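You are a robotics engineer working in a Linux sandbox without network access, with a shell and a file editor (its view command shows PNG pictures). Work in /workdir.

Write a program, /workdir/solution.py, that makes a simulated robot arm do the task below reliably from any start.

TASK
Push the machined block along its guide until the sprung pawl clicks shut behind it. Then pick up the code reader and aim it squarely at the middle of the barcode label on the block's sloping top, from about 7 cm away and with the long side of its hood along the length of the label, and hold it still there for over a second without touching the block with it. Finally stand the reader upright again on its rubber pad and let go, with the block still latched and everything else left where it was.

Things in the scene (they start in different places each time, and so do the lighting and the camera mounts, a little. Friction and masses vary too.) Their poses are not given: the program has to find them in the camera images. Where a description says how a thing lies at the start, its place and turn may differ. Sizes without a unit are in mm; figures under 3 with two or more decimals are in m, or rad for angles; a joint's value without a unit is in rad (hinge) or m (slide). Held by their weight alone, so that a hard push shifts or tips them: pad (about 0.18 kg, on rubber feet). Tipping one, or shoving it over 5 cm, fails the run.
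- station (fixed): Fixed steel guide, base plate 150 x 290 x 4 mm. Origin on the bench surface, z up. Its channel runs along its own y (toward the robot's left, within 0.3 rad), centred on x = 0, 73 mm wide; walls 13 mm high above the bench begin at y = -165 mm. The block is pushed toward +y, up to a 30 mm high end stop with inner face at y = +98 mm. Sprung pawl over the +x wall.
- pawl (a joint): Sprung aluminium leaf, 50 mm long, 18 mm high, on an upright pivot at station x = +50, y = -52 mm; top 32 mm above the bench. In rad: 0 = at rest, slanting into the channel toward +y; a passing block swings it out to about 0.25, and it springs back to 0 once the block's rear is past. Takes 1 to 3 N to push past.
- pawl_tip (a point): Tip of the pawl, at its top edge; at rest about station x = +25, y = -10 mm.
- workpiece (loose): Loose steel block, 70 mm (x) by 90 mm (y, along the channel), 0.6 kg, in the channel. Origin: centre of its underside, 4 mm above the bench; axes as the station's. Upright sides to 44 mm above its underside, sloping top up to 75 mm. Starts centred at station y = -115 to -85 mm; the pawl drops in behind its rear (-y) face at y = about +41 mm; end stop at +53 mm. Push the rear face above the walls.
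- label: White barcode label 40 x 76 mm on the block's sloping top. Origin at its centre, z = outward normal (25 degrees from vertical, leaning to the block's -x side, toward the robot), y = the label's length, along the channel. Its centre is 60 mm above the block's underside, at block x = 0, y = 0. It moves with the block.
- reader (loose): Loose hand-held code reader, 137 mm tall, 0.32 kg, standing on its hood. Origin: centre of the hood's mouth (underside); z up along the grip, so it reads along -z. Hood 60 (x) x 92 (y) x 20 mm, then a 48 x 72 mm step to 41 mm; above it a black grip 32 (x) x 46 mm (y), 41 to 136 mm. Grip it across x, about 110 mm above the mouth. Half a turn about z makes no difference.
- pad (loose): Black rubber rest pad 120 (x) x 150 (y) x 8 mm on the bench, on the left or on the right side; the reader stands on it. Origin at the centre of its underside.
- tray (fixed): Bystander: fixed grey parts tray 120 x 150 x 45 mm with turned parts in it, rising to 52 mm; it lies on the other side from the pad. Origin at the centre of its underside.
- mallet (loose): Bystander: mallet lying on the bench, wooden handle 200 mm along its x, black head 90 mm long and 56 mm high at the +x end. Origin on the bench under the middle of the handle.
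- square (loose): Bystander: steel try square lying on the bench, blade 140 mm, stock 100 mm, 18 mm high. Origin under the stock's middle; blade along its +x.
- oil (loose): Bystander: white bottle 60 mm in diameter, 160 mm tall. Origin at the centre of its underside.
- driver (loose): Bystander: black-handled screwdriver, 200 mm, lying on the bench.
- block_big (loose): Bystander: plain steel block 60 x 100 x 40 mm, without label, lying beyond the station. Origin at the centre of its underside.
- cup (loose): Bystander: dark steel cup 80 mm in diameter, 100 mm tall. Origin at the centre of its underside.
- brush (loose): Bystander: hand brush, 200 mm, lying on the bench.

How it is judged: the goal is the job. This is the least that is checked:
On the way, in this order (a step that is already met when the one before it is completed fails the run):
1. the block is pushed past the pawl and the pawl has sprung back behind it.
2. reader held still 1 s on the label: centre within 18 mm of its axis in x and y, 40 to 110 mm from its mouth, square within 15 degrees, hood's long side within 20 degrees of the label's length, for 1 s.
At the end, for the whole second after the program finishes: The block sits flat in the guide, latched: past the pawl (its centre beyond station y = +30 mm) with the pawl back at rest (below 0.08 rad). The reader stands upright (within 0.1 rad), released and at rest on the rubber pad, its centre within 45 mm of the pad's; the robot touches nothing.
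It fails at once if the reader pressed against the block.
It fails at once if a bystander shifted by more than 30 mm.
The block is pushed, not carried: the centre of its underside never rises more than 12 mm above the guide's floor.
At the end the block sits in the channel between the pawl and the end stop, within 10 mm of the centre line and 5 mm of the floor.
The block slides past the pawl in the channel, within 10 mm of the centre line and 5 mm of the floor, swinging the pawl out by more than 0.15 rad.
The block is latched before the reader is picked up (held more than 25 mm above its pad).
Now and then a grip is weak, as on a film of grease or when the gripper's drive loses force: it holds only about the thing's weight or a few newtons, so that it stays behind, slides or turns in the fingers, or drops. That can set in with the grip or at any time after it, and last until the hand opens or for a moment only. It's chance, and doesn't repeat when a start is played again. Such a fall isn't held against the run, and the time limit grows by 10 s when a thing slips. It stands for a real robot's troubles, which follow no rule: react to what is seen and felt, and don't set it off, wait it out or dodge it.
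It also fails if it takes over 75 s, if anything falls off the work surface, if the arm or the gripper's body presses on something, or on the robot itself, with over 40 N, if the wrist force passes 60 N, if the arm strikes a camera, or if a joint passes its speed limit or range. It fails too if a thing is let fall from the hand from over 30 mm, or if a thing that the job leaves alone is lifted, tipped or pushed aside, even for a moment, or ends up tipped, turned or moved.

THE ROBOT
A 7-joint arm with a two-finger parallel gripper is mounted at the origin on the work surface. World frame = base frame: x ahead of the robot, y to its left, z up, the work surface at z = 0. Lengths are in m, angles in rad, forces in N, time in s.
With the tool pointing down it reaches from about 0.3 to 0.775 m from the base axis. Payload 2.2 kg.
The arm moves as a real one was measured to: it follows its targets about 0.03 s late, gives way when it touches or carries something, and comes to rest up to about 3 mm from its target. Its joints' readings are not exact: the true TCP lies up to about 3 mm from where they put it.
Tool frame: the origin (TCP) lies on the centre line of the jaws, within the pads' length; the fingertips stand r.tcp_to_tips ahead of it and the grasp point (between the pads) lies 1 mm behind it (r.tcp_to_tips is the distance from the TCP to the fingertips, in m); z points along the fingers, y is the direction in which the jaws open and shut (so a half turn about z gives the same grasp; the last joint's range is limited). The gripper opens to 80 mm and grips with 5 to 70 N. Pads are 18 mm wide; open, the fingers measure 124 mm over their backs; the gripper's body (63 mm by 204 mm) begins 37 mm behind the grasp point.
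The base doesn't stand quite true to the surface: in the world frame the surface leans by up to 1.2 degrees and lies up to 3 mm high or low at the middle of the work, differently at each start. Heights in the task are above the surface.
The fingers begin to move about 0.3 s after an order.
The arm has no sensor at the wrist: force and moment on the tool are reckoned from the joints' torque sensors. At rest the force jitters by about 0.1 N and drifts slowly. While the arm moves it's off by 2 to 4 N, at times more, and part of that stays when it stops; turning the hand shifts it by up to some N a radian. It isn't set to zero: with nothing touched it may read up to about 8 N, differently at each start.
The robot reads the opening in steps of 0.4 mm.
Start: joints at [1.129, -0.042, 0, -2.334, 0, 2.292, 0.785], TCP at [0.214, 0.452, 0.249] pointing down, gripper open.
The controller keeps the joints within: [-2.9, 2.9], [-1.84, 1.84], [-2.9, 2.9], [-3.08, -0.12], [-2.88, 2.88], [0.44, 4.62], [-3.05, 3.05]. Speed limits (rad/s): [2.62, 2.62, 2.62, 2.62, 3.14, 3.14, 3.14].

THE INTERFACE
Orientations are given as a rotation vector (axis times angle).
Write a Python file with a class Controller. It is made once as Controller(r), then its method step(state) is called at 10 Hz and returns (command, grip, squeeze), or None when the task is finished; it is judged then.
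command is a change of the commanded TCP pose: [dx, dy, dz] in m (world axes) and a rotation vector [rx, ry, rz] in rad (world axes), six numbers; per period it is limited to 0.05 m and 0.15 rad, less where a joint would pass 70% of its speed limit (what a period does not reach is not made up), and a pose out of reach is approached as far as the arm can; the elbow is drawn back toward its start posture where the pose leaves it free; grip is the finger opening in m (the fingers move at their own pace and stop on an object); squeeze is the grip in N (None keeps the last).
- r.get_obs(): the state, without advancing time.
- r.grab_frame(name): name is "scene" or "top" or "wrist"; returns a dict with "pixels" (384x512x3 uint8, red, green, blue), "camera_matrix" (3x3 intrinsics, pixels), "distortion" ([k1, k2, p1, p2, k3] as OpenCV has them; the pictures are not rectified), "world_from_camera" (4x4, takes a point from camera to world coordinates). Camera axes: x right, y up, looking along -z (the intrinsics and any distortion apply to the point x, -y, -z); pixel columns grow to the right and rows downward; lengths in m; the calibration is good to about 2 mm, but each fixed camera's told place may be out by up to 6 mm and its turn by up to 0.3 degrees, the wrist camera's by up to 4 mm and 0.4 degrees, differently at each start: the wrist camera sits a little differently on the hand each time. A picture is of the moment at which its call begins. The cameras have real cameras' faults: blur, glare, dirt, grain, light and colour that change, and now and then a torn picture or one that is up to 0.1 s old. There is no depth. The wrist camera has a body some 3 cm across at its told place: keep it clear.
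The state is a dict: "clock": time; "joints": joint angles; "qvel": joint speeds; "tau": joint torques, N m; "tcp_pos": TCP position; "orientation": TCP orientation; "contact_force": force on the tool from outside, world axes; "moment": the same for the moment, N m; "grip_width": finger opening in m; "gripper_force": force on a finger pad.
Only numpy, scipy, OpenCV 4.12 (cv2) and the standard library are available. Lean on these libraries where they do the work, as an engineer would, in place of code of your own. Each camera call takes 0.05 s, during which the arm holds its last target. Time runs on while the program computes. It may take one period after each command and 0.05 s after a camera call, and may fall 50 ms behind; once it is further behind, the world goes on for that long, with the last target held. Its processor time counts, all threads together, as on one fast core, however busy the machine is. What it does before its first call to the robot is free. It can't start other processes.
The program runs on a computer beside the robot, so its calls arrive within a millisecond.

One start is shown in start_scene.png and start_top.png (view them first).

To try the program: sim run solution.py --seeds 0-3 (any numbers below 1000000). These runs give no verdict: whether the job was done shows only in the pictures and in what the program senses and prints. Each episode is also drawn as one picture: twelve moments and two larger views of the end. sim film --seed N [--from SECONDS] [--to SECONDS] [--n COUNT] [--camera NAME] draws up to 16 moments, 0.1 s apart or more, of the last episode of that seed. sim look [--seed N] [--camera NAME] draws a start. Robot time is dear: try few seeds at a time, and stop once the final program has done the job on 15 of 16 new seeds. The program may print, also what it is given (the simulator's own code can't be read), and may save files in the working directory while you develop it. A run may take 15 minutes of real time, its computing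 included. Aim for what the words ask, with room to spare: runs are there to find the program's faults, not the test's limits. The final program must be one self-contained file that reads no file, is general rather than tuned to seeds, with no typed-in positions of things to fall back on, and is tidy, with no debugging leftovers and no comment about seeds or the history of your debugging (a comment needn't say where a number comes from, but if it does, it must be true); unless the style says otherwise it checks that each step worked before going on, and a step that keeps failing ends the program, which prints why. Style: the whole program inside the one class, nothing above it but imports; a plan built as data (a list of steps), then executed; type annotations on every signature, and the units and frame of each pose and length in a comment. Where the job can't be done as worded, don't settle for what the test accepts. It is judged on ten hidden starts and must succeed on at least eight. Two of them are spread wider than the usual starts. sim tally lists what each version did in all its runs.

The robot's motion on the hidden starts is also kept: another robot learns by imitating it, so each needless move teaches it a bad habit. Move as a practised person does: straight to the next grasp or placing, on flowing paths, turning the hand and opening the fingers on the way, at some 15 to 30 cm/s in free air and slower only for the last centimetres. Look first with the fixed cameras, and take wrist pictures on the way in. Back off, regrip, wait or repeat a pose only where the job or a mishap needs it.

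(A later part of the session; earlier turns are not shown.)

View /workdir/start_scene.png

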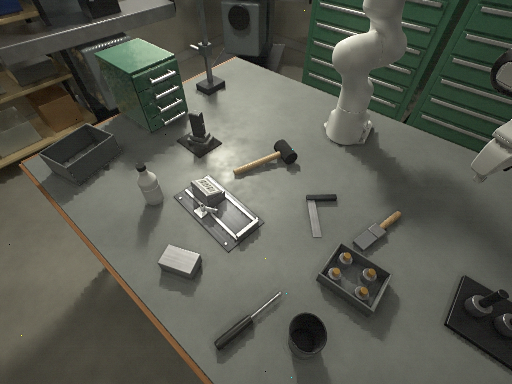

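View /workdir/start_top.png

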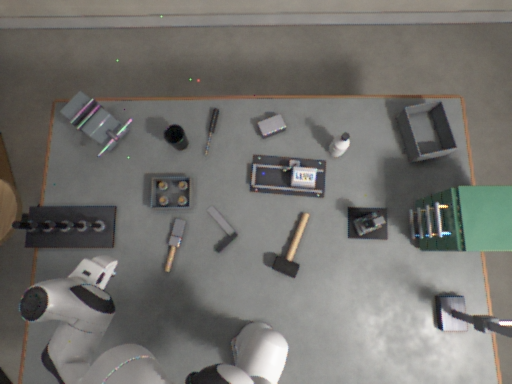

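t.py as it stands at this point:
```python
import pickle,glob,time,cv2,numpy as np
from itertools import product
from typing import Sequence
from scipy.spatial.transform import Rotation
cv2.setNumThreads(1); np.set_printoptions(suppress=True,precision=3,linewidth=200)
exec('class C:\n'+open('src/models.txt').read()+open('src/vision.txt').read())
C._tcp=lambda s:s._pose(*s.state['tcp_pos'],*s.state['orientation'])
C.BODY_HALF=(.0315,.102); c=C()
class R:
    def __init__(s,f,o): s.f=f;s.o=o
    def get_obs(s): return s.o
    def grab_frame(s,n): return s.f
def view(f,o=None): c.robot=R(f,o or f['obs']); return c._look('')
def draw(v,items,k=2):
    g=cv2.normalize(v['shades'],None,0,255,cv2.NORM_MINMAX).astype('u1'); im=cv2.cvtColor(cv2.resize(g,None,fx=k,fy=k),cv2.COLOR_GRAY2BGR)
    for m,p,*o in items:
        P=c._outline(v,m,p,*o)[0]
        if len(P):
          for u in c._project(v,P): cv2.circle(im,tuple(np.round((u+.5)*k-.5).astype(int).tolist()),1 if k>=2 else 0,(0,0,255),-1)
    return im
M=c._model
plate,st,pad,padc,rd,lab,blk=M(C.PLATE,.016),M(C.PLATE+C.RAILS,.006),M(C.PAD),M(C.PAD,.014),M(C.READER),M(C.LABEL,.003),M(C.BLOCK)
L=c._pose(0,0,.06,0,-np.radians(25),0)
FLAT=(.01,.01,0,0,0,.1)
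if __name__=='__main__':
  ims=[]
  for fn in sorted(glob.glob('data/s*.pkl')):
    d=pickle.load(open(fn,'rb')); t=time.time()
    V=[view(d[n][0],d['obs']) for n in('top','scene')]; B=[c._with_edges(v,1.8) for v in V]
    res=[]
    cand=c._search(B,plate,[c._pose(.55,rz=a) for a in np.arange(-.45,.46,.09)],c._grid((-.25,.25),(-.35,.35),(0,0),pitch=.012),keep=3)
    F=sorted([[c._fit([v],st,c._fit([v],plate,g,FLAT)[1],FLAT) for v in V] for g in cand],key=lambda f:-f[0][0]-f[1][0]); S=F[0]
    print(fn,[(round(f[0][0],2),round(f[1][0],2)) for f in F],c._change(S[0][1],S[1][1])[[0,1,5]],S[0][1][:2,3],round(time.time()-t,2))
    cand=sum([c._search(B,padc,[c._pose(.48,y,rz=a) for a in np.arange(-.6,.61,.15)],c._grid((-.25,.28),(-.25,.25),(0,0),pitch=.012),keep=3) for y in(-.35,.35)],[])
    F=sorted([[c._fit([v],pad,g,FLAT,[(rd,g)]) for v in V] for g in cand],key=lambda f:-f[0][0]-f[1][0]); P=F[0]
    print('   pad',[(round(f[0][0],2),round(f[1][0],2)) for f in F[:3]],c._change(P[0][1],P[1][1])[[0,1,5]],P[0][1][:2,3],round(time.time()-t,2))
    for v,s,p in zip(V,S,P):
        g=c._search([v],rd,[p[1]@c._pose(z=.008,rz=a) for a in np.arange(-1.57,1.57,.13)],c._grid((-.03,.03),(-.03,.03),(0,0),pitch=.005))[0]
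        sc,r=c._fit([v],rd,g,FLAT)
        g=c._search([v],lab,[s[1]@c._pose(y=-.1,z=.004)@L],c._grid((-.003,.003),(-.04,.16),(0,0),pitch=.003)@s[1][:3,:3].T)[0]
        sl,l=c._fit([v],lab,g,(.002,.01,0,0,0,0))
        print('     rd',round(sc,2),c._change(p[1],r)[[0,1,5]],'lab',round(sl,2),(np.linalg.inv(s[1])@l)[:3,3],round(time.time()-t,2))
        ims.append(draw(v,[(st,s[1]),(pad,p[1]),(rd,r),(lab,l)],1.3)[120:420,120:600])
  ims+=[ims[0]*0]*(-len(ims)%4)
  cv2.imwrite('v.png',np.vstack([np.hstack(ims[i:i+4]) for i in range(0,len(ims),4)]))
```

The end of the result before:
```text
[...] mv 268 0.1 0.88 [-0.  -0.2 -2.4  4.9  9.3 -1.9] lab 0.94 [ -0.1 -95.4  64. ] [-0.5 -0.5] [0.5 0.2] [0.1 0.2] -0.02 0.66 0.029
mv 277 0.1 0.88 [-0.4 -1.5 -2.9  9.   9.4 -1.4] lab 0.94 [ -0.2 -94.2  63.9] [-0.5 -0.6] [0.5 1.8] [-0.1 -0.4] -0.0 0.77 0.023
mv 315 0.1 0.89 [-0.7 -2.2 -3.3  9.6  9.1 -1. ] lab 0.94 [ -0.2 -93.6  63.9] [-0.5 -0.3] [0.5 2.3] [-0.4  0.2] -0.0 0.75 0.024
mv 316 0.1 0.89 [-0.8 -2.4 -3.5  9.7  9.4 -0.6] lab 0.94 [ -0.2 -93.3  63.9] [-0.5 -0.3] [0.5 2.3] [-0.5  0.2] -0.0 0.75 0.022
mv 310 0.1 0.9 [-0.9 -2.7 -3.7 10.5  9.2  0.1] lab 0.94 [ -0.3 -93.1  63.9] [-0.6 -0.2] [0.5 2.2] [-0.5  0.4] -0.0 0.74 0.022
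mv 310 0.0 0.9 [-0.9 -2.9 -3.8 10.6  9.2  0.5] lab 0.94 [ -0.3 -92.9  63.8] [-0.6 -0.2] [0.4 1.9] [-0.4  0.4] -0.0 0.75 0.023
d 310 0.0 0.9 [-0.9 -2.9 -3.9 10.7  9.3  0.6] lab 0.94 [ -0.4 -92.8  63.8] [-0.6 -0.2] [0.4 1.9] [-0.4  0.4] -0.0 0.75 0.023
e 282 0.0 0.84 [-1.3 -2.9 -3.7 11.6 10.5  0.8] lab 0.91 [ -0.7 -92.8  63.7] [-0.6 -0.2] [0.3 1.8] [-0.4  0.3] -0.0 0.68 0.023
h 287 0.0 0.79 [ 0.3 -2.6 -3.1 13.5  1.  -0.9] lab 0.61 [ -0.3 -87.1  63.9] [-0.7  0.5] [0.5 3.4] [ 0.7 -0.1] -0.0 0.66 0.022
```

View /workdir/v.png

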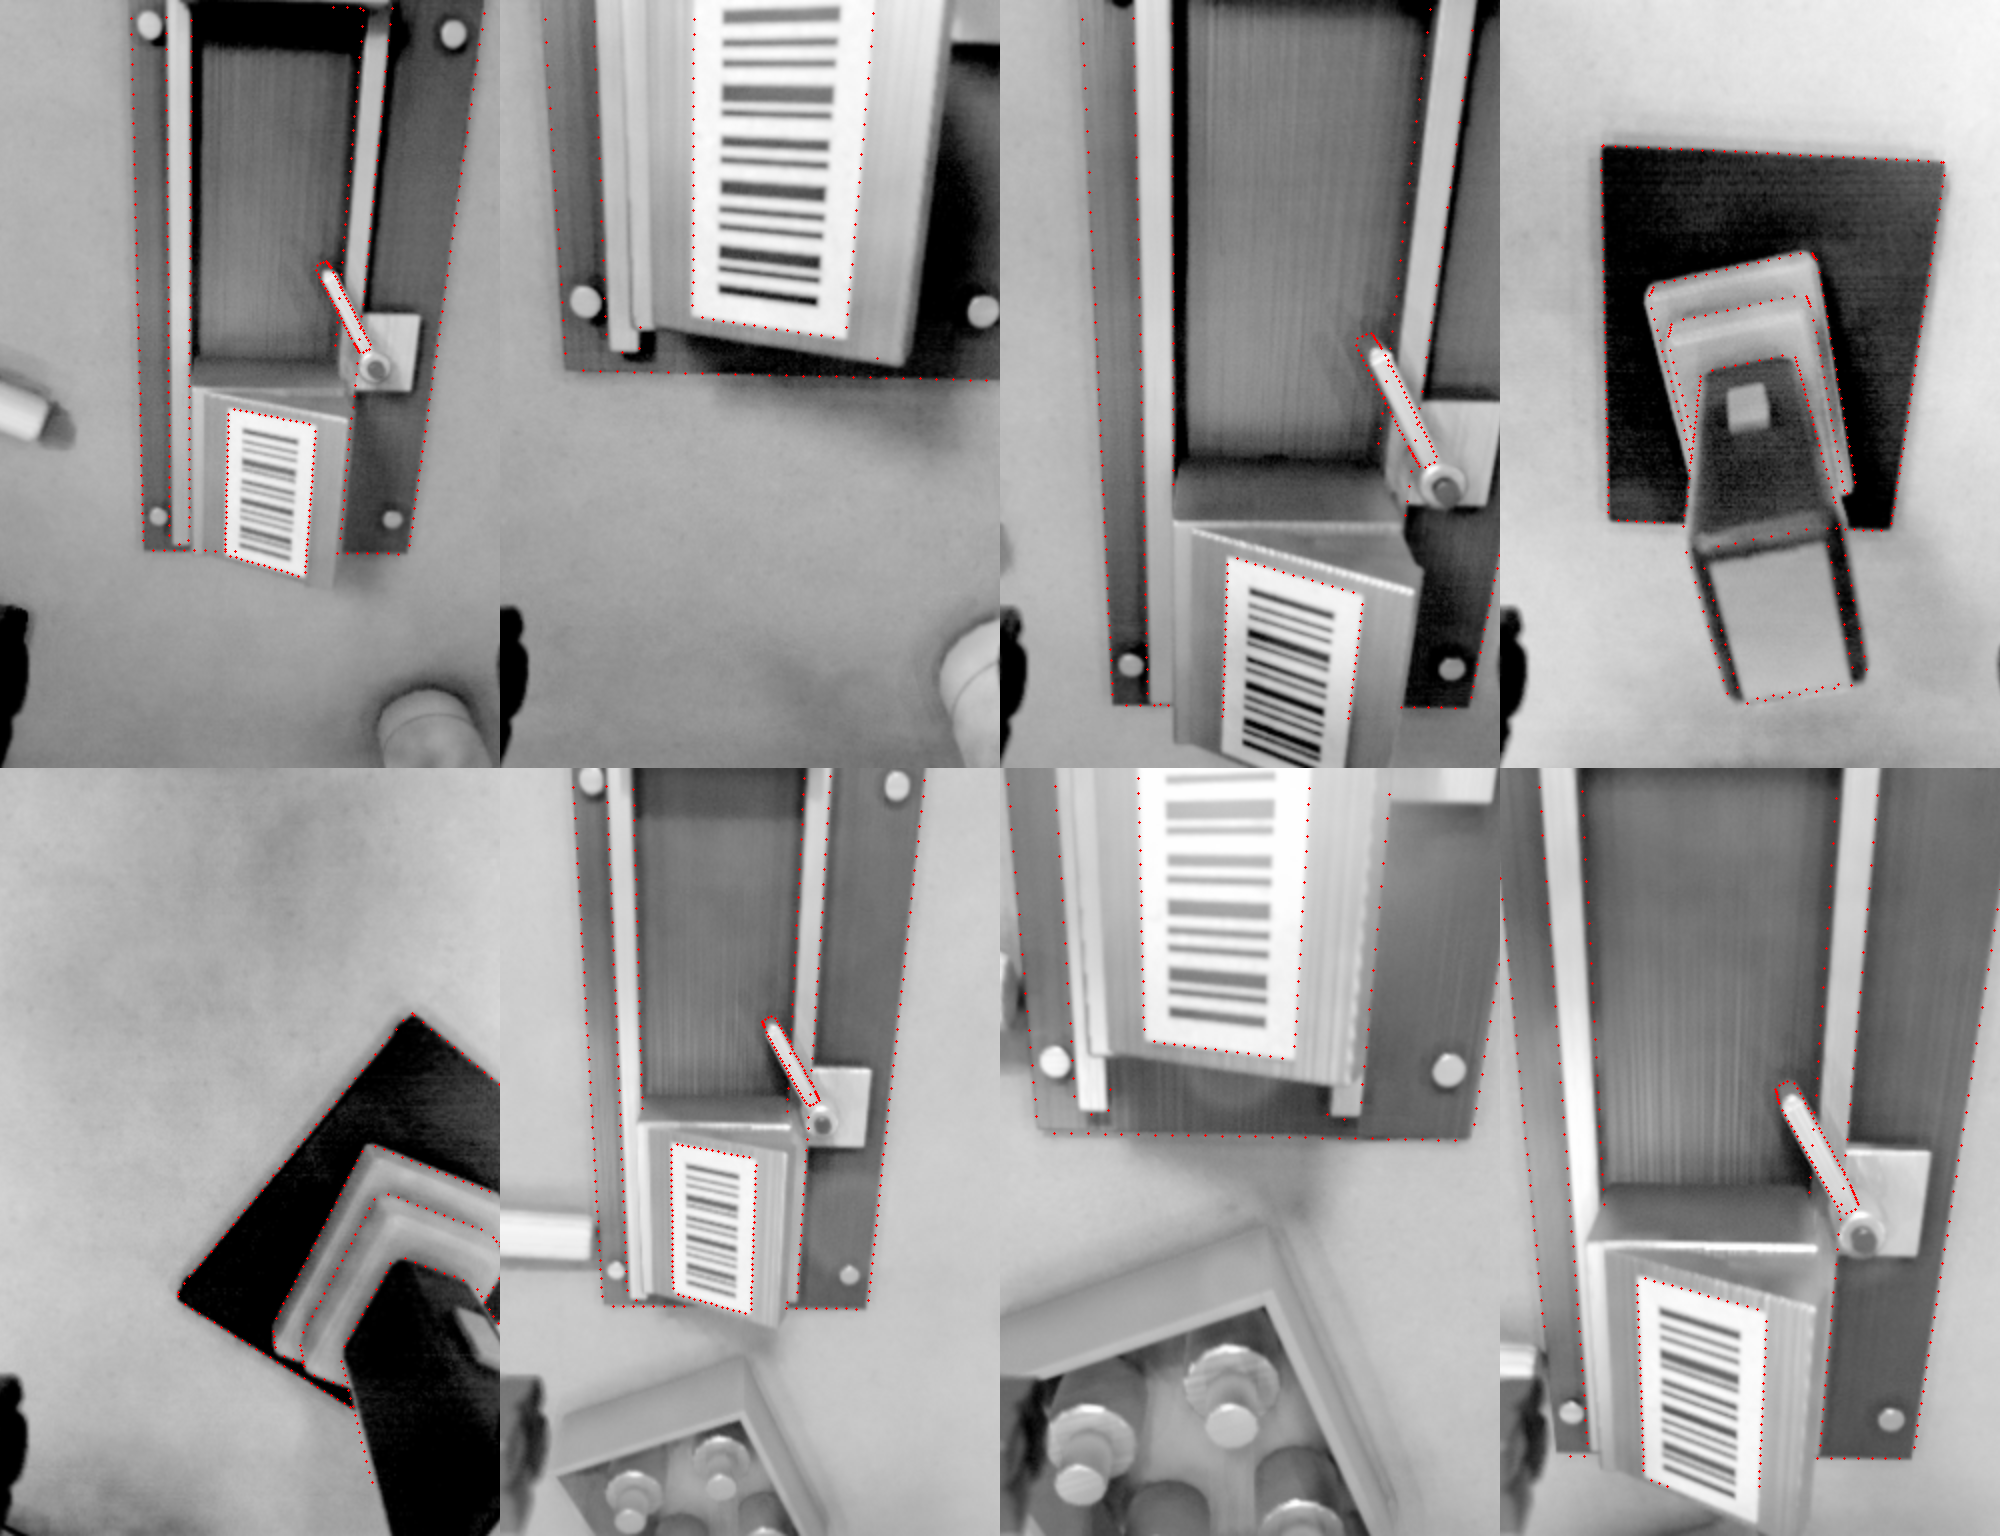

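```bash
cd /workdir; sed -i 's/((13, -30, 2)/((12, -30, 2)/; s/((0, 29, 23), (6, 42, 18), 1)/((0, 29, 27), (6, 42, 10), 1)/' src/models.txt
cat > src/head.txt <<'E'
from collections import Counter
from collections.abc import Callable, Generator, Sequence
from itertools import product

import cv2
import numpy as np
from scipy.interpolate import BPoly, interp1d
from scipy.spatial.transform import Rotation


class Controller:
    """Latch the block in its guide, aim the code reader at its label, and stand the reader back.

    Poses are 4x4 matrices. Unless a comment says otherwise, lengths are in m, angles in rad,
    forces in N and times in s. Things are found by matching outlines of box models to the pictures.
    """

    # Each step checks its own result. After a failed step the plan goes on from "on_failure".
    PLAN = [
        {"step": "survey", "on_failure": "survey"},
        {"step": "reach_block", "on_failure": "reach_block"},
        {"step": "push_block", "on_failure": "reach_block"},
        {"step": "grasp_reader", "on_failure": "grasp_reader"},
        {"step": "check_latch", "on_failure": "reach_block"},
        {"step": "aim_reader", "on_failure": "grasp_reader"},
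        {"step": "return_reader", "on_failure": "grasp_reader"},
        {"step": "withdraw", "on_failure": "grasp_reader"},
    ]
    MAX_FAILURES = 3  # of any one step

    PERIOD = 0.1  # s
    TRAVEL_SPEED = 0.29  # m/s
    OPEN = 0.072  # m between the fingers
    SQUEEZE, HARD_SQUEEZE = 40.0, 70.0  # N
    BODY_HALF = (0.0315, 0.102)  # m, half the gripper's body along tool x and y
    TRAVEL_HEIGHT = 0.22  # m, TCP above the bench
    PUSH_HEIGHT = 0.037  # m, fingertips above the bench: over the pawl, on the block's upright face
    PUSH_LEAN = 0.21  # rad about station x; keeps the gripper's body off the block's top
    PUSH_CONTACT = -0.054  # m, block y of the fingertips' middle when they touch its rear face
    STOP_Y, LATCHED_Y = 0.053, 0.045  # m, station y of the block at the end stop, and safely past the pawl
    GRIP_HEIGHT = 0.109  # m, reader z of the TCP
    GRIP_WIDTH = 0.032  # m, the grip along reader x
    READ_DISTANCE = 0.07  # m, label z of the reader's mouth
    READ_TIME = 1.5  # s

    # How far off a guessed pose may be: m along and rad about the thing's own axes.
    LEVEL = (0.01, 0.01, 0, 0, 0, 0.1)
    FREE = (0.01, 0.01, 0.005, 0.005, 0.005, 0.05)
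    IN_CHANNEL = (0.0002, 0.01, 0, 0, 0, 0)
    IN_HAND = (0.002, 0.005, 0.005, 0.05, 0.002, 0.002)

E
cat > src/task.txt <<'E'

    def __init__(self, r: object) -> None:
        cv2.setNumThreads(1)
        self.robot = r
        self.models = {
            "rough plate": self._model(self.PLATE, 0.016), "rough pad": self._model(self.PAD, 0.014),
            "station": self._model(self.PLATE + self.RAILS, 0.006), "block": self._model(self.BLOCK),
            "label": self._model(self.LABEL, 0.003), "pawl": self._model(self.PAWL, 0.002),
            "pad": self._model(self.PAD), "reader": self._model(self.READER),
            "rough reader": self._model(self.READER, 0.008),
        }
        self.label_on_block = self._pose(z=0.06, ry=-np.radians(25))  # m, block frame
        # Tool pointing down with its jaws along x and its camera toward +y of the parent frame.
        self.downward = self._pose(rz=np.pi / 2) @ self._pose(rx=np.pi)
        self.station = self.pad = self.reader = None  # poses, m, world
        self.block_y = None  # m, station frame
        self.bottle = None  # m, world position of its cap
        self.held = None  # reader pose, m, tool frame
        self.label_read = False
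        self.state = r.get_obs()
        self.target = self._tcp()  # commanded TCP pose, m, world
        self.opening, self.squeeze = self.OPEN, self.SQUEEZE
        self.program = self._execute()

    def step(self, state: dict) -> tuple[np.ndarray, float, float] | None:
        """Advance the plan by one period; the command is in m and rad along the world axes."""
        self.state = state
        target = next(self.program, None)
        if target is None:
            return None
        command, self.target = self._change(self.target, target), target
        return command, self.opening, self.squeeze

    def _execute(self) -> Generator:
        """Run the plan. Its steps yield TCP targets (m, world) and return None, or why they failed."""
        names = [entry["step"] for entry in self.PLAN]
        failures, index = Counter(), 0
        while index < len(names):
            name = names[index]
            trouble = yield from getattr(self, "_" + name)()
            if trouble is None:
                index += 1
                continue
            failures[name] += 1
            print(f"{name} failed: {trouble}")
            if failures[name] == self.MAX_FAILURES:
                print(f"Giving up: {name} has failed {failures[name]} times.")
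                return
            index = names.index(self.PLAN[index]["on_failure"])
        print("Done: block latched, label read, reader back on its pad.")

    # ------------------------------------------------------------------ steps of the plan

    def _survey(self) -> Generator:
        """Find the station, block, pad, reader and bottle with the fixed cameras."""
        views = [self._look("top"), self._look("scene")]
        soft = [self._with_edges(view, 1.8) for view in views]
        ahead = self._grid((0.3, 0.8), (-0.35, 0.35), (0, 0), pitch=0.012)  # m, world
        sides = [self._grid((0.23, 0.76), span, (0, 0), pitch=0.012) for span in ((-0.6, -0.1), (0.1, 0.6))]
        plates = self._search(soft, self.models["rough plate"], self._turns(np.eye(4), 0.45, 11), ahead, keep=2)
        pads = [pose for side in sides for pose in
                self._search(soft, self.models["rough pad"], self._turns(np.eye(4), 0.6, 9), side, keep=2)]
        station_score, self.station, station_views = max(
            (self._align(views, "station", guess) for guess in plates), key=lambda found: found[0])
        pad_score, self.pad, pad_views = max(
            (self._align(views, "pad", guess, [(self.models["reader"], guess)]) for guess in pads),
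            key=lambda found: found[0])
        self.block_y = self._find_block(station_views, self.station, (-0.125, -0.075))[1]
        reader_score, self.reader = self._find_standing(pad_views, self.pad @ self._pose(z=0.008), 0.03, np.pi / 2)
        self.bottle = self._find_bottle(views)
        if station_score < 0.42 or pad_score < 0.62 or reader_score < 0.33:
            yield self.target
            return f"poor match (station {station_score:.2f}, pad {pad_score:.2f}, reader {reader_score:.2f})"
        return None

    def _reach_block(self) -> Generator:
        """Bring the shut fingers down behind the block, refining its place from the wrist on the way."""
        swivel, stations, blocks = self._choose_swivel(), [], []

        def sight() -> None:
            view = self._look("wrist")
            score, station = self._refind(view, "station", self.station, [(self.models["block"], self._block())])
            if score > 0.5:
                stations.append(station)
                self.station = self._median(stations)
                score, block_y = self._find_block([view], station, (-0.135, 0.06))
                if score > 0.55:
                    blocks.append(block_y)
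                    self.block_y = float(np.median(blocks))

        def behind(gap: float = 0.004) -> np.ndarray:  # gap to the rear face: m along station y
            return self._push_pose(self.block_y - gap, swivel)

        self.opening = 0.0
        corner = behind(0.015)[:3, 3]  # m, world
        vias = [*self._way_up(), self._at_height(corner, 0.19), corner + [0, 0, 0.008]]
        yield from self._move(behind, vias, watch=sight, marks=(0.22, 0.16, 0.11), steady=(0.0, 0.08))
        if np.linalg.norm(self._change(self._tcp(), behind())[:3]) > 0.009:
            return "the fingers did not get down behind the block"
        return None

    def _push_block(self) -> Generator:
        """Slide the block along the channel until the end stop is felt."""
        along = self.station[:3, 1]  # unit vector, world
        start, free_force = self.target, self.state["contact_force"]
        first_y, felt = self.block_y, []

        def resistance() -> float:
            return float((free_force - self.state["contact_force"]) @ along)

        def jammed() -> bool:
            felt.append(resistance())
            return felt[-1] > 30

        near_stop = self._pose(*along * (self.STOP_Y - 0.003 - first_y)) @ start  # m, world
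        if (yield from self._move(lambda: near_stop, speed=0.12, arrival=0.025, abort=jammed)):
            sliding = float(np.median(felt))
            yield from self._creep(0.002 * along, 0.016, lambda: resistance() > sliding + 5)
        self.block_y = first_y - 0.004 + float((self.state["tcp_pos"] - start[:3, 3]) @ along)
        if self.block_y < self.LATCHED_Y:
            return f"the block stuck at station y = {self.block_y * 1000:.0f} mm"
        self.block_y = min(self.block_y, self.STOP_Y)
        return None

    def _grasp_reader(self) -> Generator:
        """Go to the reader, refining its place from the wrist on the way, and grip it across its x."""
        readers, pads = [], []

        def sight() -> None:
            view = self._look("wrist")
            score, pad = self._refind(view, "pad", self.pad, [(self.models["reader"], self.reader)])
            guess = self.reader
            if score > 0.55 and self._on_pad():
                guess = pad @ np.linalg.inv(self.pad) @ self.reader
                pads.append(pad)
                self.pad = self._median(pads)
            score, reader = self._find_standing([view], guess, 0.012, 0.2)
            if score > 0.4:
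                readers.append(reader)
                self.reader = self._median(readers)

        def grasp() -> np.ndarray:
            return self.reader @ self._pose(z=self.GRIP_HEIGHT) @ self.downward

        self.squeeze = self.SQUEEZE
        vias = [*self._way_up(), self._at_height(grasp()[:3, 3], self.TRAVEL_HEIGHT + 0.01)]
        yield from self._move(grasp, vias, watch=sight, marks=(0.14, 0.1, 0.065), steady=(0.08, 0.06),
                              opening=self.OPEN)
        if not readers:
            return "the wrist camera did not see the reader"
        self.opening = 0.0
        yield from self._wait(1.6, lambda: self.state["gripper_force"] > 0.7 * self.squeeze)
        self.held = np.linalg.inv(self._tcp()) @ self.reader
        if not self._holding():
            return "the fingers did not close on the reader's grip"
        self._watch_grip()
        return None

    def _check_latch(self) -> Generator:
        """Confirm with the fixed cameras that the block is at the stop and the pawl is back behind it."""
        block = [(self.models["block"], self._block())]
        _, station, views = self._align([self._look("top"), self._look("scene")], "station", self.station, block)
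        score, block_y = self._find_block(views, station, (-0.125, 0.06))
        # The pawl's pivot (m) and its heading at rest (rad), station frame.
        shut, swung = (max(self._scores(views, self.models["pawl"], station @ self._pose(0.05, -0.052, rz=0.53 - angle),
                                        np.zeros((1, 3)), block)[0] for angle in angles)
                       for angles in ((-0.04, 0.0, 0.04), (0.2, 0.25, 0.3)))
        if shut > swung or (score > 0.45 and block_y > self.LATCHED_Y):
            return None
        yield from self._release()
        return "the pawl is not seen shut behind the block"

    def _aim_reader(self) -> Generator:
        """Carry the reader to the label and hold it still, square to it."""
        def aim() -> np.ndarray:
            mouth = self._block() @ self.label_on_block @ self._pose(z=self.READ_DISTANCE)  # m, world
            return mouth @ np.linalg.inv(self.held)

        vias = [self._at_height(self.target[:3, 3], self.TRAVEL_HEIGHT + 0.015)]
        yield from self._move(aim, vias, watch=self._watch_grip, marks=np.arange(0.02, 1, 0.08), steady=(0.06, 0))
        since = self.state["clock"]
        while self.state["clock"] < since + self.READ_TIME + .2:
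            yield self.target
            self._watch_grip()
        return None

    def _return_reader(self) -> Generator:
        """Stand the reader in the middle of its pad."""
        heading = self._change(self.pad, self.reader)[5]
        rest = self.pad @ self._pose(z=0.008, rz=heading)  # m, world

        def over() -> np.ndarray:
            return self._pose(z=0.003) @ rest @ np.linalg.inv(self.held)

        vias = [self._at_height(over()[:3, 3], self.TRAVEL_HEIGHT + 0.015)]
        yield from self._move(over, vias, watch=self._watch_grip, marks=np.arange(0.04, 1, 0.08), steady=(0, 0.06), arrival=0.02)
        hanging = self.state["contact_force"][2]
        yield from self._creep(np.array([0, 0, -0.0015]), 0.015, lambda: self.state["contact_force"][2] > hanging + 4)
        return None

    def _withdraw(self) -> Generator:
        """Let go, rise clear, and see that the reader stands on the pad."""
        self.reader = self._tcp() @ self.held
        yield from self._release()
        clear = self.target @ self._pose(z=-0.07)  # m, world
        yield from self._move(lambda: clear)
        score, self.reader = self._find_standing([self._look("wrist")], self.reader, 0.012, 0.2)
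        if score < 0.4 or not self._on_pad():
            return "the reader is not seen standing on its pad"
        return None

    def _holding(self) -> bool:
        return abs(self.state["grip_width"] - self.GRIP_WIDTH) < 0.004

    def _watch_grip(self) -> None:
        view = self._look("wrist")
        score, reader = self._fit([view], self.models["reader"], self._tcp() @ self.held, self.IN_HAND)
        if score > 0.3:
            self.held = np.linalg.inv(self._tcp()) @ reader

    def _release(self) -> Generator:
        """Open the fingers until they are well clear of the reader's grip."""
        self.opening = self.OPEN
        yield from self._wait(1.5, lambda: self.state["grip_width"] > self.GRIP_WIDTH + 0.016)

E
cat > src/find.txt <<'E'
    # ------------------------------------------------------------------ where things are

    def _tcp(self) -> np.ndarray:
        """Measured TCP pose (m, world)."""
        return self._pose(*self.state["tcp_pos"], *self.state["orientation"])

    def _block(self) -> np.ndarray:
        """Block pose (m, world)."""
        return self.station @ self._pose(0, self.block_y, 0.004)

    def _on_pad(self) -> bool:
        """Whether the reader's mouth is within 0.04 m of the middle of the pad."""
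        return bool(np.linalg.norm(self.reader[:3, 3] - self.pad[:3, 3]) < 0.04)

    def _push_pose(self, block_y: float, swivel: float) -> np.ndarray:
        """TCP pose (m, world) that touches a block at this station y (m), the hand swivelled (rad) about itself."""
        tips = self._pose(0, block_y + self.PUSH_CONTACT, self.PUSH_HEIGHT, rx=self.PUSH_LEAN)  # m, station frame
        return self.station @ tips @ self._pose(z=self.robot.tcp_to_tips, rz=swivel) @ self.downward

    def _choose_swivel(self) -> float:
        """The least swivel (rad) that keeps the gripper's body 0.025 m from the bottle and the reader in the push."""
        tall = np.array([[*place[:2], height, 1] for place in (self.bottle, self.reader[:3, 3])
                         for height in (0.09, 0.13)])  # m, world; both are about 0.03 m in radius

        def room(swivel: float) -> float:
            local = np.vstack([tall @ np.linalg.inv(self._push_pose(y, swivel)).T
                               for y in np.linspace(self.block_y - 0.015, self.STOP_Y, 8)])  # m, tool frame
            gaps = np.linalg.norm(np.maximum(np.abs(local[:, :2]) - self.BODY_HALF, 0), axis=1) - 0.03
            return min(float(gaps.min()), 0.025)

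        return max(sorted(np.linspace(-1.2, 1.0, 23), key=abs), key=room)

    def _turns(self, pose: np.ndarray, limit: float, count: int) -> list[np.ndarray]:
        """The pose (m, world) turned about the vertical by angles up to the limit (rad) either way."""
        return [self._changed(pose, np.array([0, 0, 0, 0, 0, angle])) for angle in np.linspace(-limit, limit, count)]

    def _align(self, views: Sequence[dict], name: str, guess: np.ndarray,
               others: Sequence[tuple] = ()) -> tuple[float, np.ndarray, list[dict]]:
        """Fit a thing in each fixed view: the score, the mean pose (m, world), and the views shifted to agree."""
        model, shifts = self.models[name], self._grid((-0.015, 0.015), (-0.015, 0.015), (0, 0), pitch=0.003)
        scores, poses = zip(*(self._fit([view], model, self._search([view], model, [guess], shifts, others)[0],
                                        self.LEVEL, others) for view in views))
        mean = self._median(poses)
        agreed = [{**view, "projection": view["projection"] @ pose @ np.linalg.inv(mean)}
                  for view, pose in zip(views, poses)]
        return float(np.mean(scores)), mean, agreed

    def _refind(self, view: dict, name: str, guess: np.ndarray,
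                others: Sequence[tuple]) -> tuple[float, np.ndarray]:
        """Score and pose (m, world) of the station or the pad in a wrist view, near the guess (m, world)."""
        model, shifts = self.models[name], self._grid((-0.016, 0.016), (-0.016, 0.016), (0, 0), pitch=0.004)
        rough = self._search([self._with_edges(view, 2.5)], model, [guess], shifts, others)[0]
        return self._fit([view], model, rough, self.FREE, others)

    def _find_block(self, views: Sequence[dict], station: np.ndarray,
                    span: tuple[float, float]) -> tuple[float, float]:
        """Score and station y (m) of the block, by its label, within a span of station y (m)."""
        model, label = self.models["label"], station @ self._pose(z=0.004) @ self.label_on_block
        shifts = self._grid((-0.001, 0.001), span, (0, 0), pitch=0.001) @ station[:3, :3].T
        score, label = self._fit(views, model, self._search(views, model, [label], shifts)[0], self.IN_CHANNEL)
        return score, float((np.linalg.inv(station) @ label)[1, 3])

    def _find_standing(self, views: Sequence[dict], guess: np.ndarray, reach: float,
                       turn: float) -> tuple[float, np.ndarray]:
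        """Score and pose (m, world) of the reader within a level shift (m) and turn (rad) of the guess."""
        shifts = self._grid((-reach, reach), (-reach, reach), (0, 0), pitch=0.004)
        soft = [self._with_edges(view, 1.5) for view in views]
        poses = self._turns(guess, turn, 2 * round(turn / 0.12) + 1)
        rough = self._search(soft, self.models["rough reader"], poses, shifts)[0]
        return self._fit(views, self.models["reader"], rough, self.LEVEL)

    def _find_bottle(self, views: Sequence[dict]) -> np.ndarray:
        """Position (m, world) of the bottle's cap: a small dark spot at that height in both fixed views."""
        places = self._grid((0.3, 0.95), (-0.6, 0.4), (0.151, 0.151), pitch=0.008)
        angles = np.linspace(0, 2 * np.pi, 8, endpoint=False)
        ring = np.c_[np.cos(angles), np.sin(angles), np.zeros(8)]
        probes = places[:, None] + np.vstack([0.005 * ring[::2], 0.032 * ring])
        darkness = []
        for view in views:
            shades = self._sample(view["shades"], self._project(view, probes))
            darkness.append(np.sort(shades[:, 4:], axis=1)[:, 1] - shades[:, :4].mean(axis=1))
        return places[np.min(darkness, axis=0).argmax()]

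E
cat > src/motion.txt <<'E'
    # ------------------------------------------------------------------ motion

    @staticmethod
    def _at_height(point: np.ndarray, height: float) -> np.ndarray:
        """The point (m, world) moved to this world z (m)."""
        return np.array([point[0], point[1], height])

    def _way_up(self) -> list[np.ndarray]:
        """A via point (m, world) that draws a low hand back along its fingers; none for a high one."""
        rise = self.TRAVEL_HEIGHT - 0.03 - self.target[2, 3]
        return [self.target[:3, 3] - rise * self.target[:3, 2]] if rise > 0.02 else []

    @staticmethod
    def _rounded(corners: np.ndarray) -> tuple[np.ndarray, np.ndarray]:
        """Round off a polyline (m, world); return distances along it (m) and the points there (m, world)."""
        legs = np.diff(corners, axis=0)
        lengths = np.linalg.norm(legs, axis=1) + 1e-9
        shares = np.full(len(legs), 0.5)
        shares[[0, -1]] = 0.65
        cuts = legs * np.minimum(shares, 0.11 / lengths)[:, None]
        bends = [BPoly(np.array([corner - before, corner, corner + after])[:, None], [0, 1])(np.linspace(0, 1, 200))
                 for corner, before, after in zip(corners[1:-1], cuts, cuts[1:])]
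        points = np.vstack([corners[0], *bends, corners[-1]])
        covered = np.r_[0, np.cumsum(np.linalg.norm(np.diff(points, axis=0), axis=1) + 1e-9)]
        even = np.linspace(0, covered[-1], 300)
        return even, interp1d(covered, points, axis=0)(even)

    def _trajectory(self, goal: np.ndarray, vias: Sequence[np.ndarray], speed: float, arrival: float,
                    steady: tuple[float, float]) -> list[tuple[np.ndarray, float, float]]:
        """For each period: the TCP pose (m, world), and the path (m) covered and left."""
        covered, points = self._rounded(np.array([self.target[:3, 3], *vias, goal[:3, 3]]))
        length, stride = covered[-1], covered[1]
        turn = self._change(self.target, goal)[3:]
        lead, tail = np.minimum(steady, 0.3 * length)
        turned = np.clip((covered - lead) / (length - lead - tail), 0, 1)
        turned = turned ** 2 * (3 - 2 * turned)
        bend = np.linalg.norm(np.gradient(np.gradient(points, stride, axis=0), stride, axis=0), axis=1)  # 1/m
        twist = np.gradient(turned, stride) * np.linalg.norm(turn)  # rad/m
        limits = np.minimum(speed, np.minimum(np.sqrt(1.0 / (bend + 1e-9)), 0.9 / (twist + 1e-9)))
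        limits[[0, -1]] = 0, arrival
        apart = covered[:, None] - covered
        speeds = np.sqrt(np.min(limits ** 2 + 2 * np.where(apart > 0, 0.6, -0.4) * apart, axis=1))  # ramps in m/s^2
        times = np.r_[0, np.cumsum(2 * stride / (speeds[1:] + speeds[:-1]))]
        ticks = np.linspace(0, times[-1], int(np.ceil(times[-1] / self.PERIOD)) + 1)[1:]
        rows = interp1d(times, np.c_[points - points[0], np.outer(turned, turn), covered], axis=0)(ticks)
        return [(self._changed(self.target, row[:6]), row[6], length - row[6]) for row in rows]

    def _move(self, goal: Callable[[], np.ndarray], vias: Sequence[np.ndarray] = (), *,
              speed: float = TRAVEL_SPEED, arrival: float = 0.0, steady: tuple[float, float] = (0.0, 0.0),
              opening: float | None = None, watch: Callable[[], None] | None = None,
              marks: Sequence[float] = (), abort: Callable[[], bool] | None = None) -> Generator:
        """Glide past the via points to the goal pose (m, world), following it as it is refined.

        speed, arrival: m/s on the way and at the goal.
        steady: path (m) at the start and at the end in which the hand does not turn.
        opening: finger opening (m) to order once the hand has left its place.
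        watch: called whenever the path left (m) falls below one of the marks.
        Returns False if abort cut the move short.
        """
        planned, correction = goal(), np.zeros(6)
        path = self._trajectory(planned, vias, speed, arrival, steady)
        marks = [mark for mark in marks if mark < path[0][2]]
        for index, (pose, covered, left) in enumerate(path):
            if opening is not None and covered > 0.02:
                self.opening = opening
            correction += (self._change(planned, goal()) - correction) / min(3, len(path) - index)
            yield self._changed(pose, correction)
            if any(mark >= left for mark in marks):
                marks = [mark for mark in marks if mark < left]
                watch()
            if abort is not None and abort():
                return False
        return True

    def _creep(self, stride: np.ndarray, limit: float, arrived: Callable[[], bool]) -> Generator:
        """Advance a stride (m, world) per period, up to the limit (m); return whether it arrived."""
        for _ in range(round(limit / np.linalg.norm(stride))):
            if arrived():
                return True
            yield self._pose(*stride) @ self.target
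        return arrived()

    def _wait(self, timeout: float, ready: Callable[[], bool]) -> Generator:
        """Hold still until ready, at most for the timeout (s); return whether it became ready."""
        deadline = self.state["clock"] + timeout
        while not ready() and self.state["clock"] < deadline:
            yield self.target
        return ready()

E
cat > src/dbg.txt <<'E'

import pickle as _pk, time as _t, sys as _s
_Base=Controller
class _R:
    def __init__(s,r,log): s.r=r; s.log=log; s.tcp_to_tips=r.tcp_to_tips; s.tag=''
    def get_obs(s): s.o=s.r.get_obs(); return s.o
    def grab_frame(s,n):
        f=s.r.grab_frame(n); s.log.append({**f,'obs':s.o,'name':n,'tag':s.tag}); return f
class Controller(_Base):
    def __init__(s,r):
        s.fr=[];s.tr=[];s.ev=[]; super().__init__(_R(r,s.fr))
    def _fit(s,views,model,guess,*a,**k):
        sc,p=super()._fit(views,model,guess,*a,**k)
        n=[k for k,v in s.models.items() if v is model][0]
        q=np.linalg.inv(s._tcp()@np.linalg.inv(s.downward))@p if a[0] is s.IN_HAND else p
        s.ev.append((s.state['clock'],'held' if a[0] is s.IN_HAND else n,sc,s._change(np.eye(4),q))); return sc,p
    def step(s,o):
        g=s.program.gi_yieldfrom; s.robot.tag=g.__name__ if g else ''
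        s.tr.append((o,s.target,s.robot.tag,s.opening,s.block_y))
        try: c=super().step(o)
        except Exception:
            import traceback; print(traceback.format_exc()); c=None
        if c is not None: c=s.inject(c)
        if c is None or o['clock']>73:
            n=f'data/r_{_t.time():.4f}.pkl'; print(n,'t=%.1f'%o['clock'])
            _pk.dump(dict(fr=s.fr,tr=s.tr,ev=s.ev,station=s.station,pad=s.pad,reader=s.reader,bottle=s.bottle),open(n,'wb')); return None
        return c
    def inject(s,c): return c
E
cat > run.sh <<'E'
#!/bin/bash
cd /workdir; cat src/{head,models,task,find,motion,vision}.txt > solution.py; cat solution.py src/dbg.txt $2 > dev.py
[ -z "$1" ] && exit
sim run dev.py --seeds $1 > out.txt; grep -v drawn out.txt | sed 's/(forces smoothed.*limit)//'
awk '/^seed/{s=$2+0} /data\/r_/{system("mv "$1" data/run"s".pkl")}' out.txt
E
cat > show.py <<'E'
import pickle,sys,numpy as np
np.set_printoptions(suppress=True,precision=1,linewidth=200)
d=pickle.load(open(f'data/run{sys.argv[1]}.pkl','rb')); a,b=map(float,sys.argv[2:4]); L=[]
for t,n,sc,p in d['ev']: L.append((t+1e-4,f'      FIT {n} {sc:.2f} {p*1000}'))
if len(sys.argv)<5:
  for o,T,tag,op,by in d['tr']: L.append((o['clock'],f"{tag[:7]} {o['tcp_pos']*1000} e{(T[:3,3]-o['tcp_pos'])*1000} F{o['contact_force']} w{o['grip_width']*1000:.1f} g{o['gripper_force']:.0f}"))
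for t,s in sorted(L,key=lambda x:x[0]):
    if a<=t<=b: print(f'{t:.2f}',s)
E
chmod +x run.sh; ./run.sh
cat > off.py <<'E'
import pickle,glob,time,cv2,numpy as np
from solution import Controller
np.set_printoptions(suppress=True,precision=3,linewidth=200)
class R:
    tcp_to_tips=.008
    def __init__(s,d): s.d=d
    def get_obs(s): return s.d['obs']
    def grab_frame(s,n): return s.d[n][0] if n in s.d else s.d
c=Controller(R(pickle.load(open('data/s0.pkl','rb'))))
def view(f): c.robot=R(f); return c._look('')
def draw(v,items,k=2):
    g=cv2.normalize(v['shades'],None,0,255,cv2.NORM_MINMAX).astype('u1'); im=cv2.cvtColor(cv2.resize(g,None,fx=k,fy=k),cv2.COLOR_GRAY2BGR)
    for m,p,*o in items:
        P=c._outline(v,c.models[m],p,*o)[0]
        if len(P):
          for u in c._project(v,P): cv2.circle(im,tuple(np.round((u+.5)*k-.5).astype(int).tolist()),1,(0,0,255),-1)
    return im
def sheet(ims,n,fn='v.png'):
    ims=ims+[ims[0]*0]*(-len(ims)%n); cv2.imwrite(fn,np.vstack([np.hstack(ims[i:i+n]) for i in range(0,len(ims),n)]))
if __name__=='__main__':
  for fn in sorted(glob.glob('data/s*.pkl')):
    c=Controller(R(pickle.load(open(fn,'rb')))); t=time.time(); y=list(c._survey())
    print(fn,len(y),round(time.time()-t,2),round(c.block_y,3),c._change(c.pad,c.reader)[[0,1,5]],c.bottle[:2],(np.linalg.inv(c.station)@np.r_[c.bottle,1])[:2],round(c._choose_swivel(),2))
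E
OMP_NUM_THREADS=1 python3 off.py && ./run.sh 1-2 && python3 show.py 1 0 40
```

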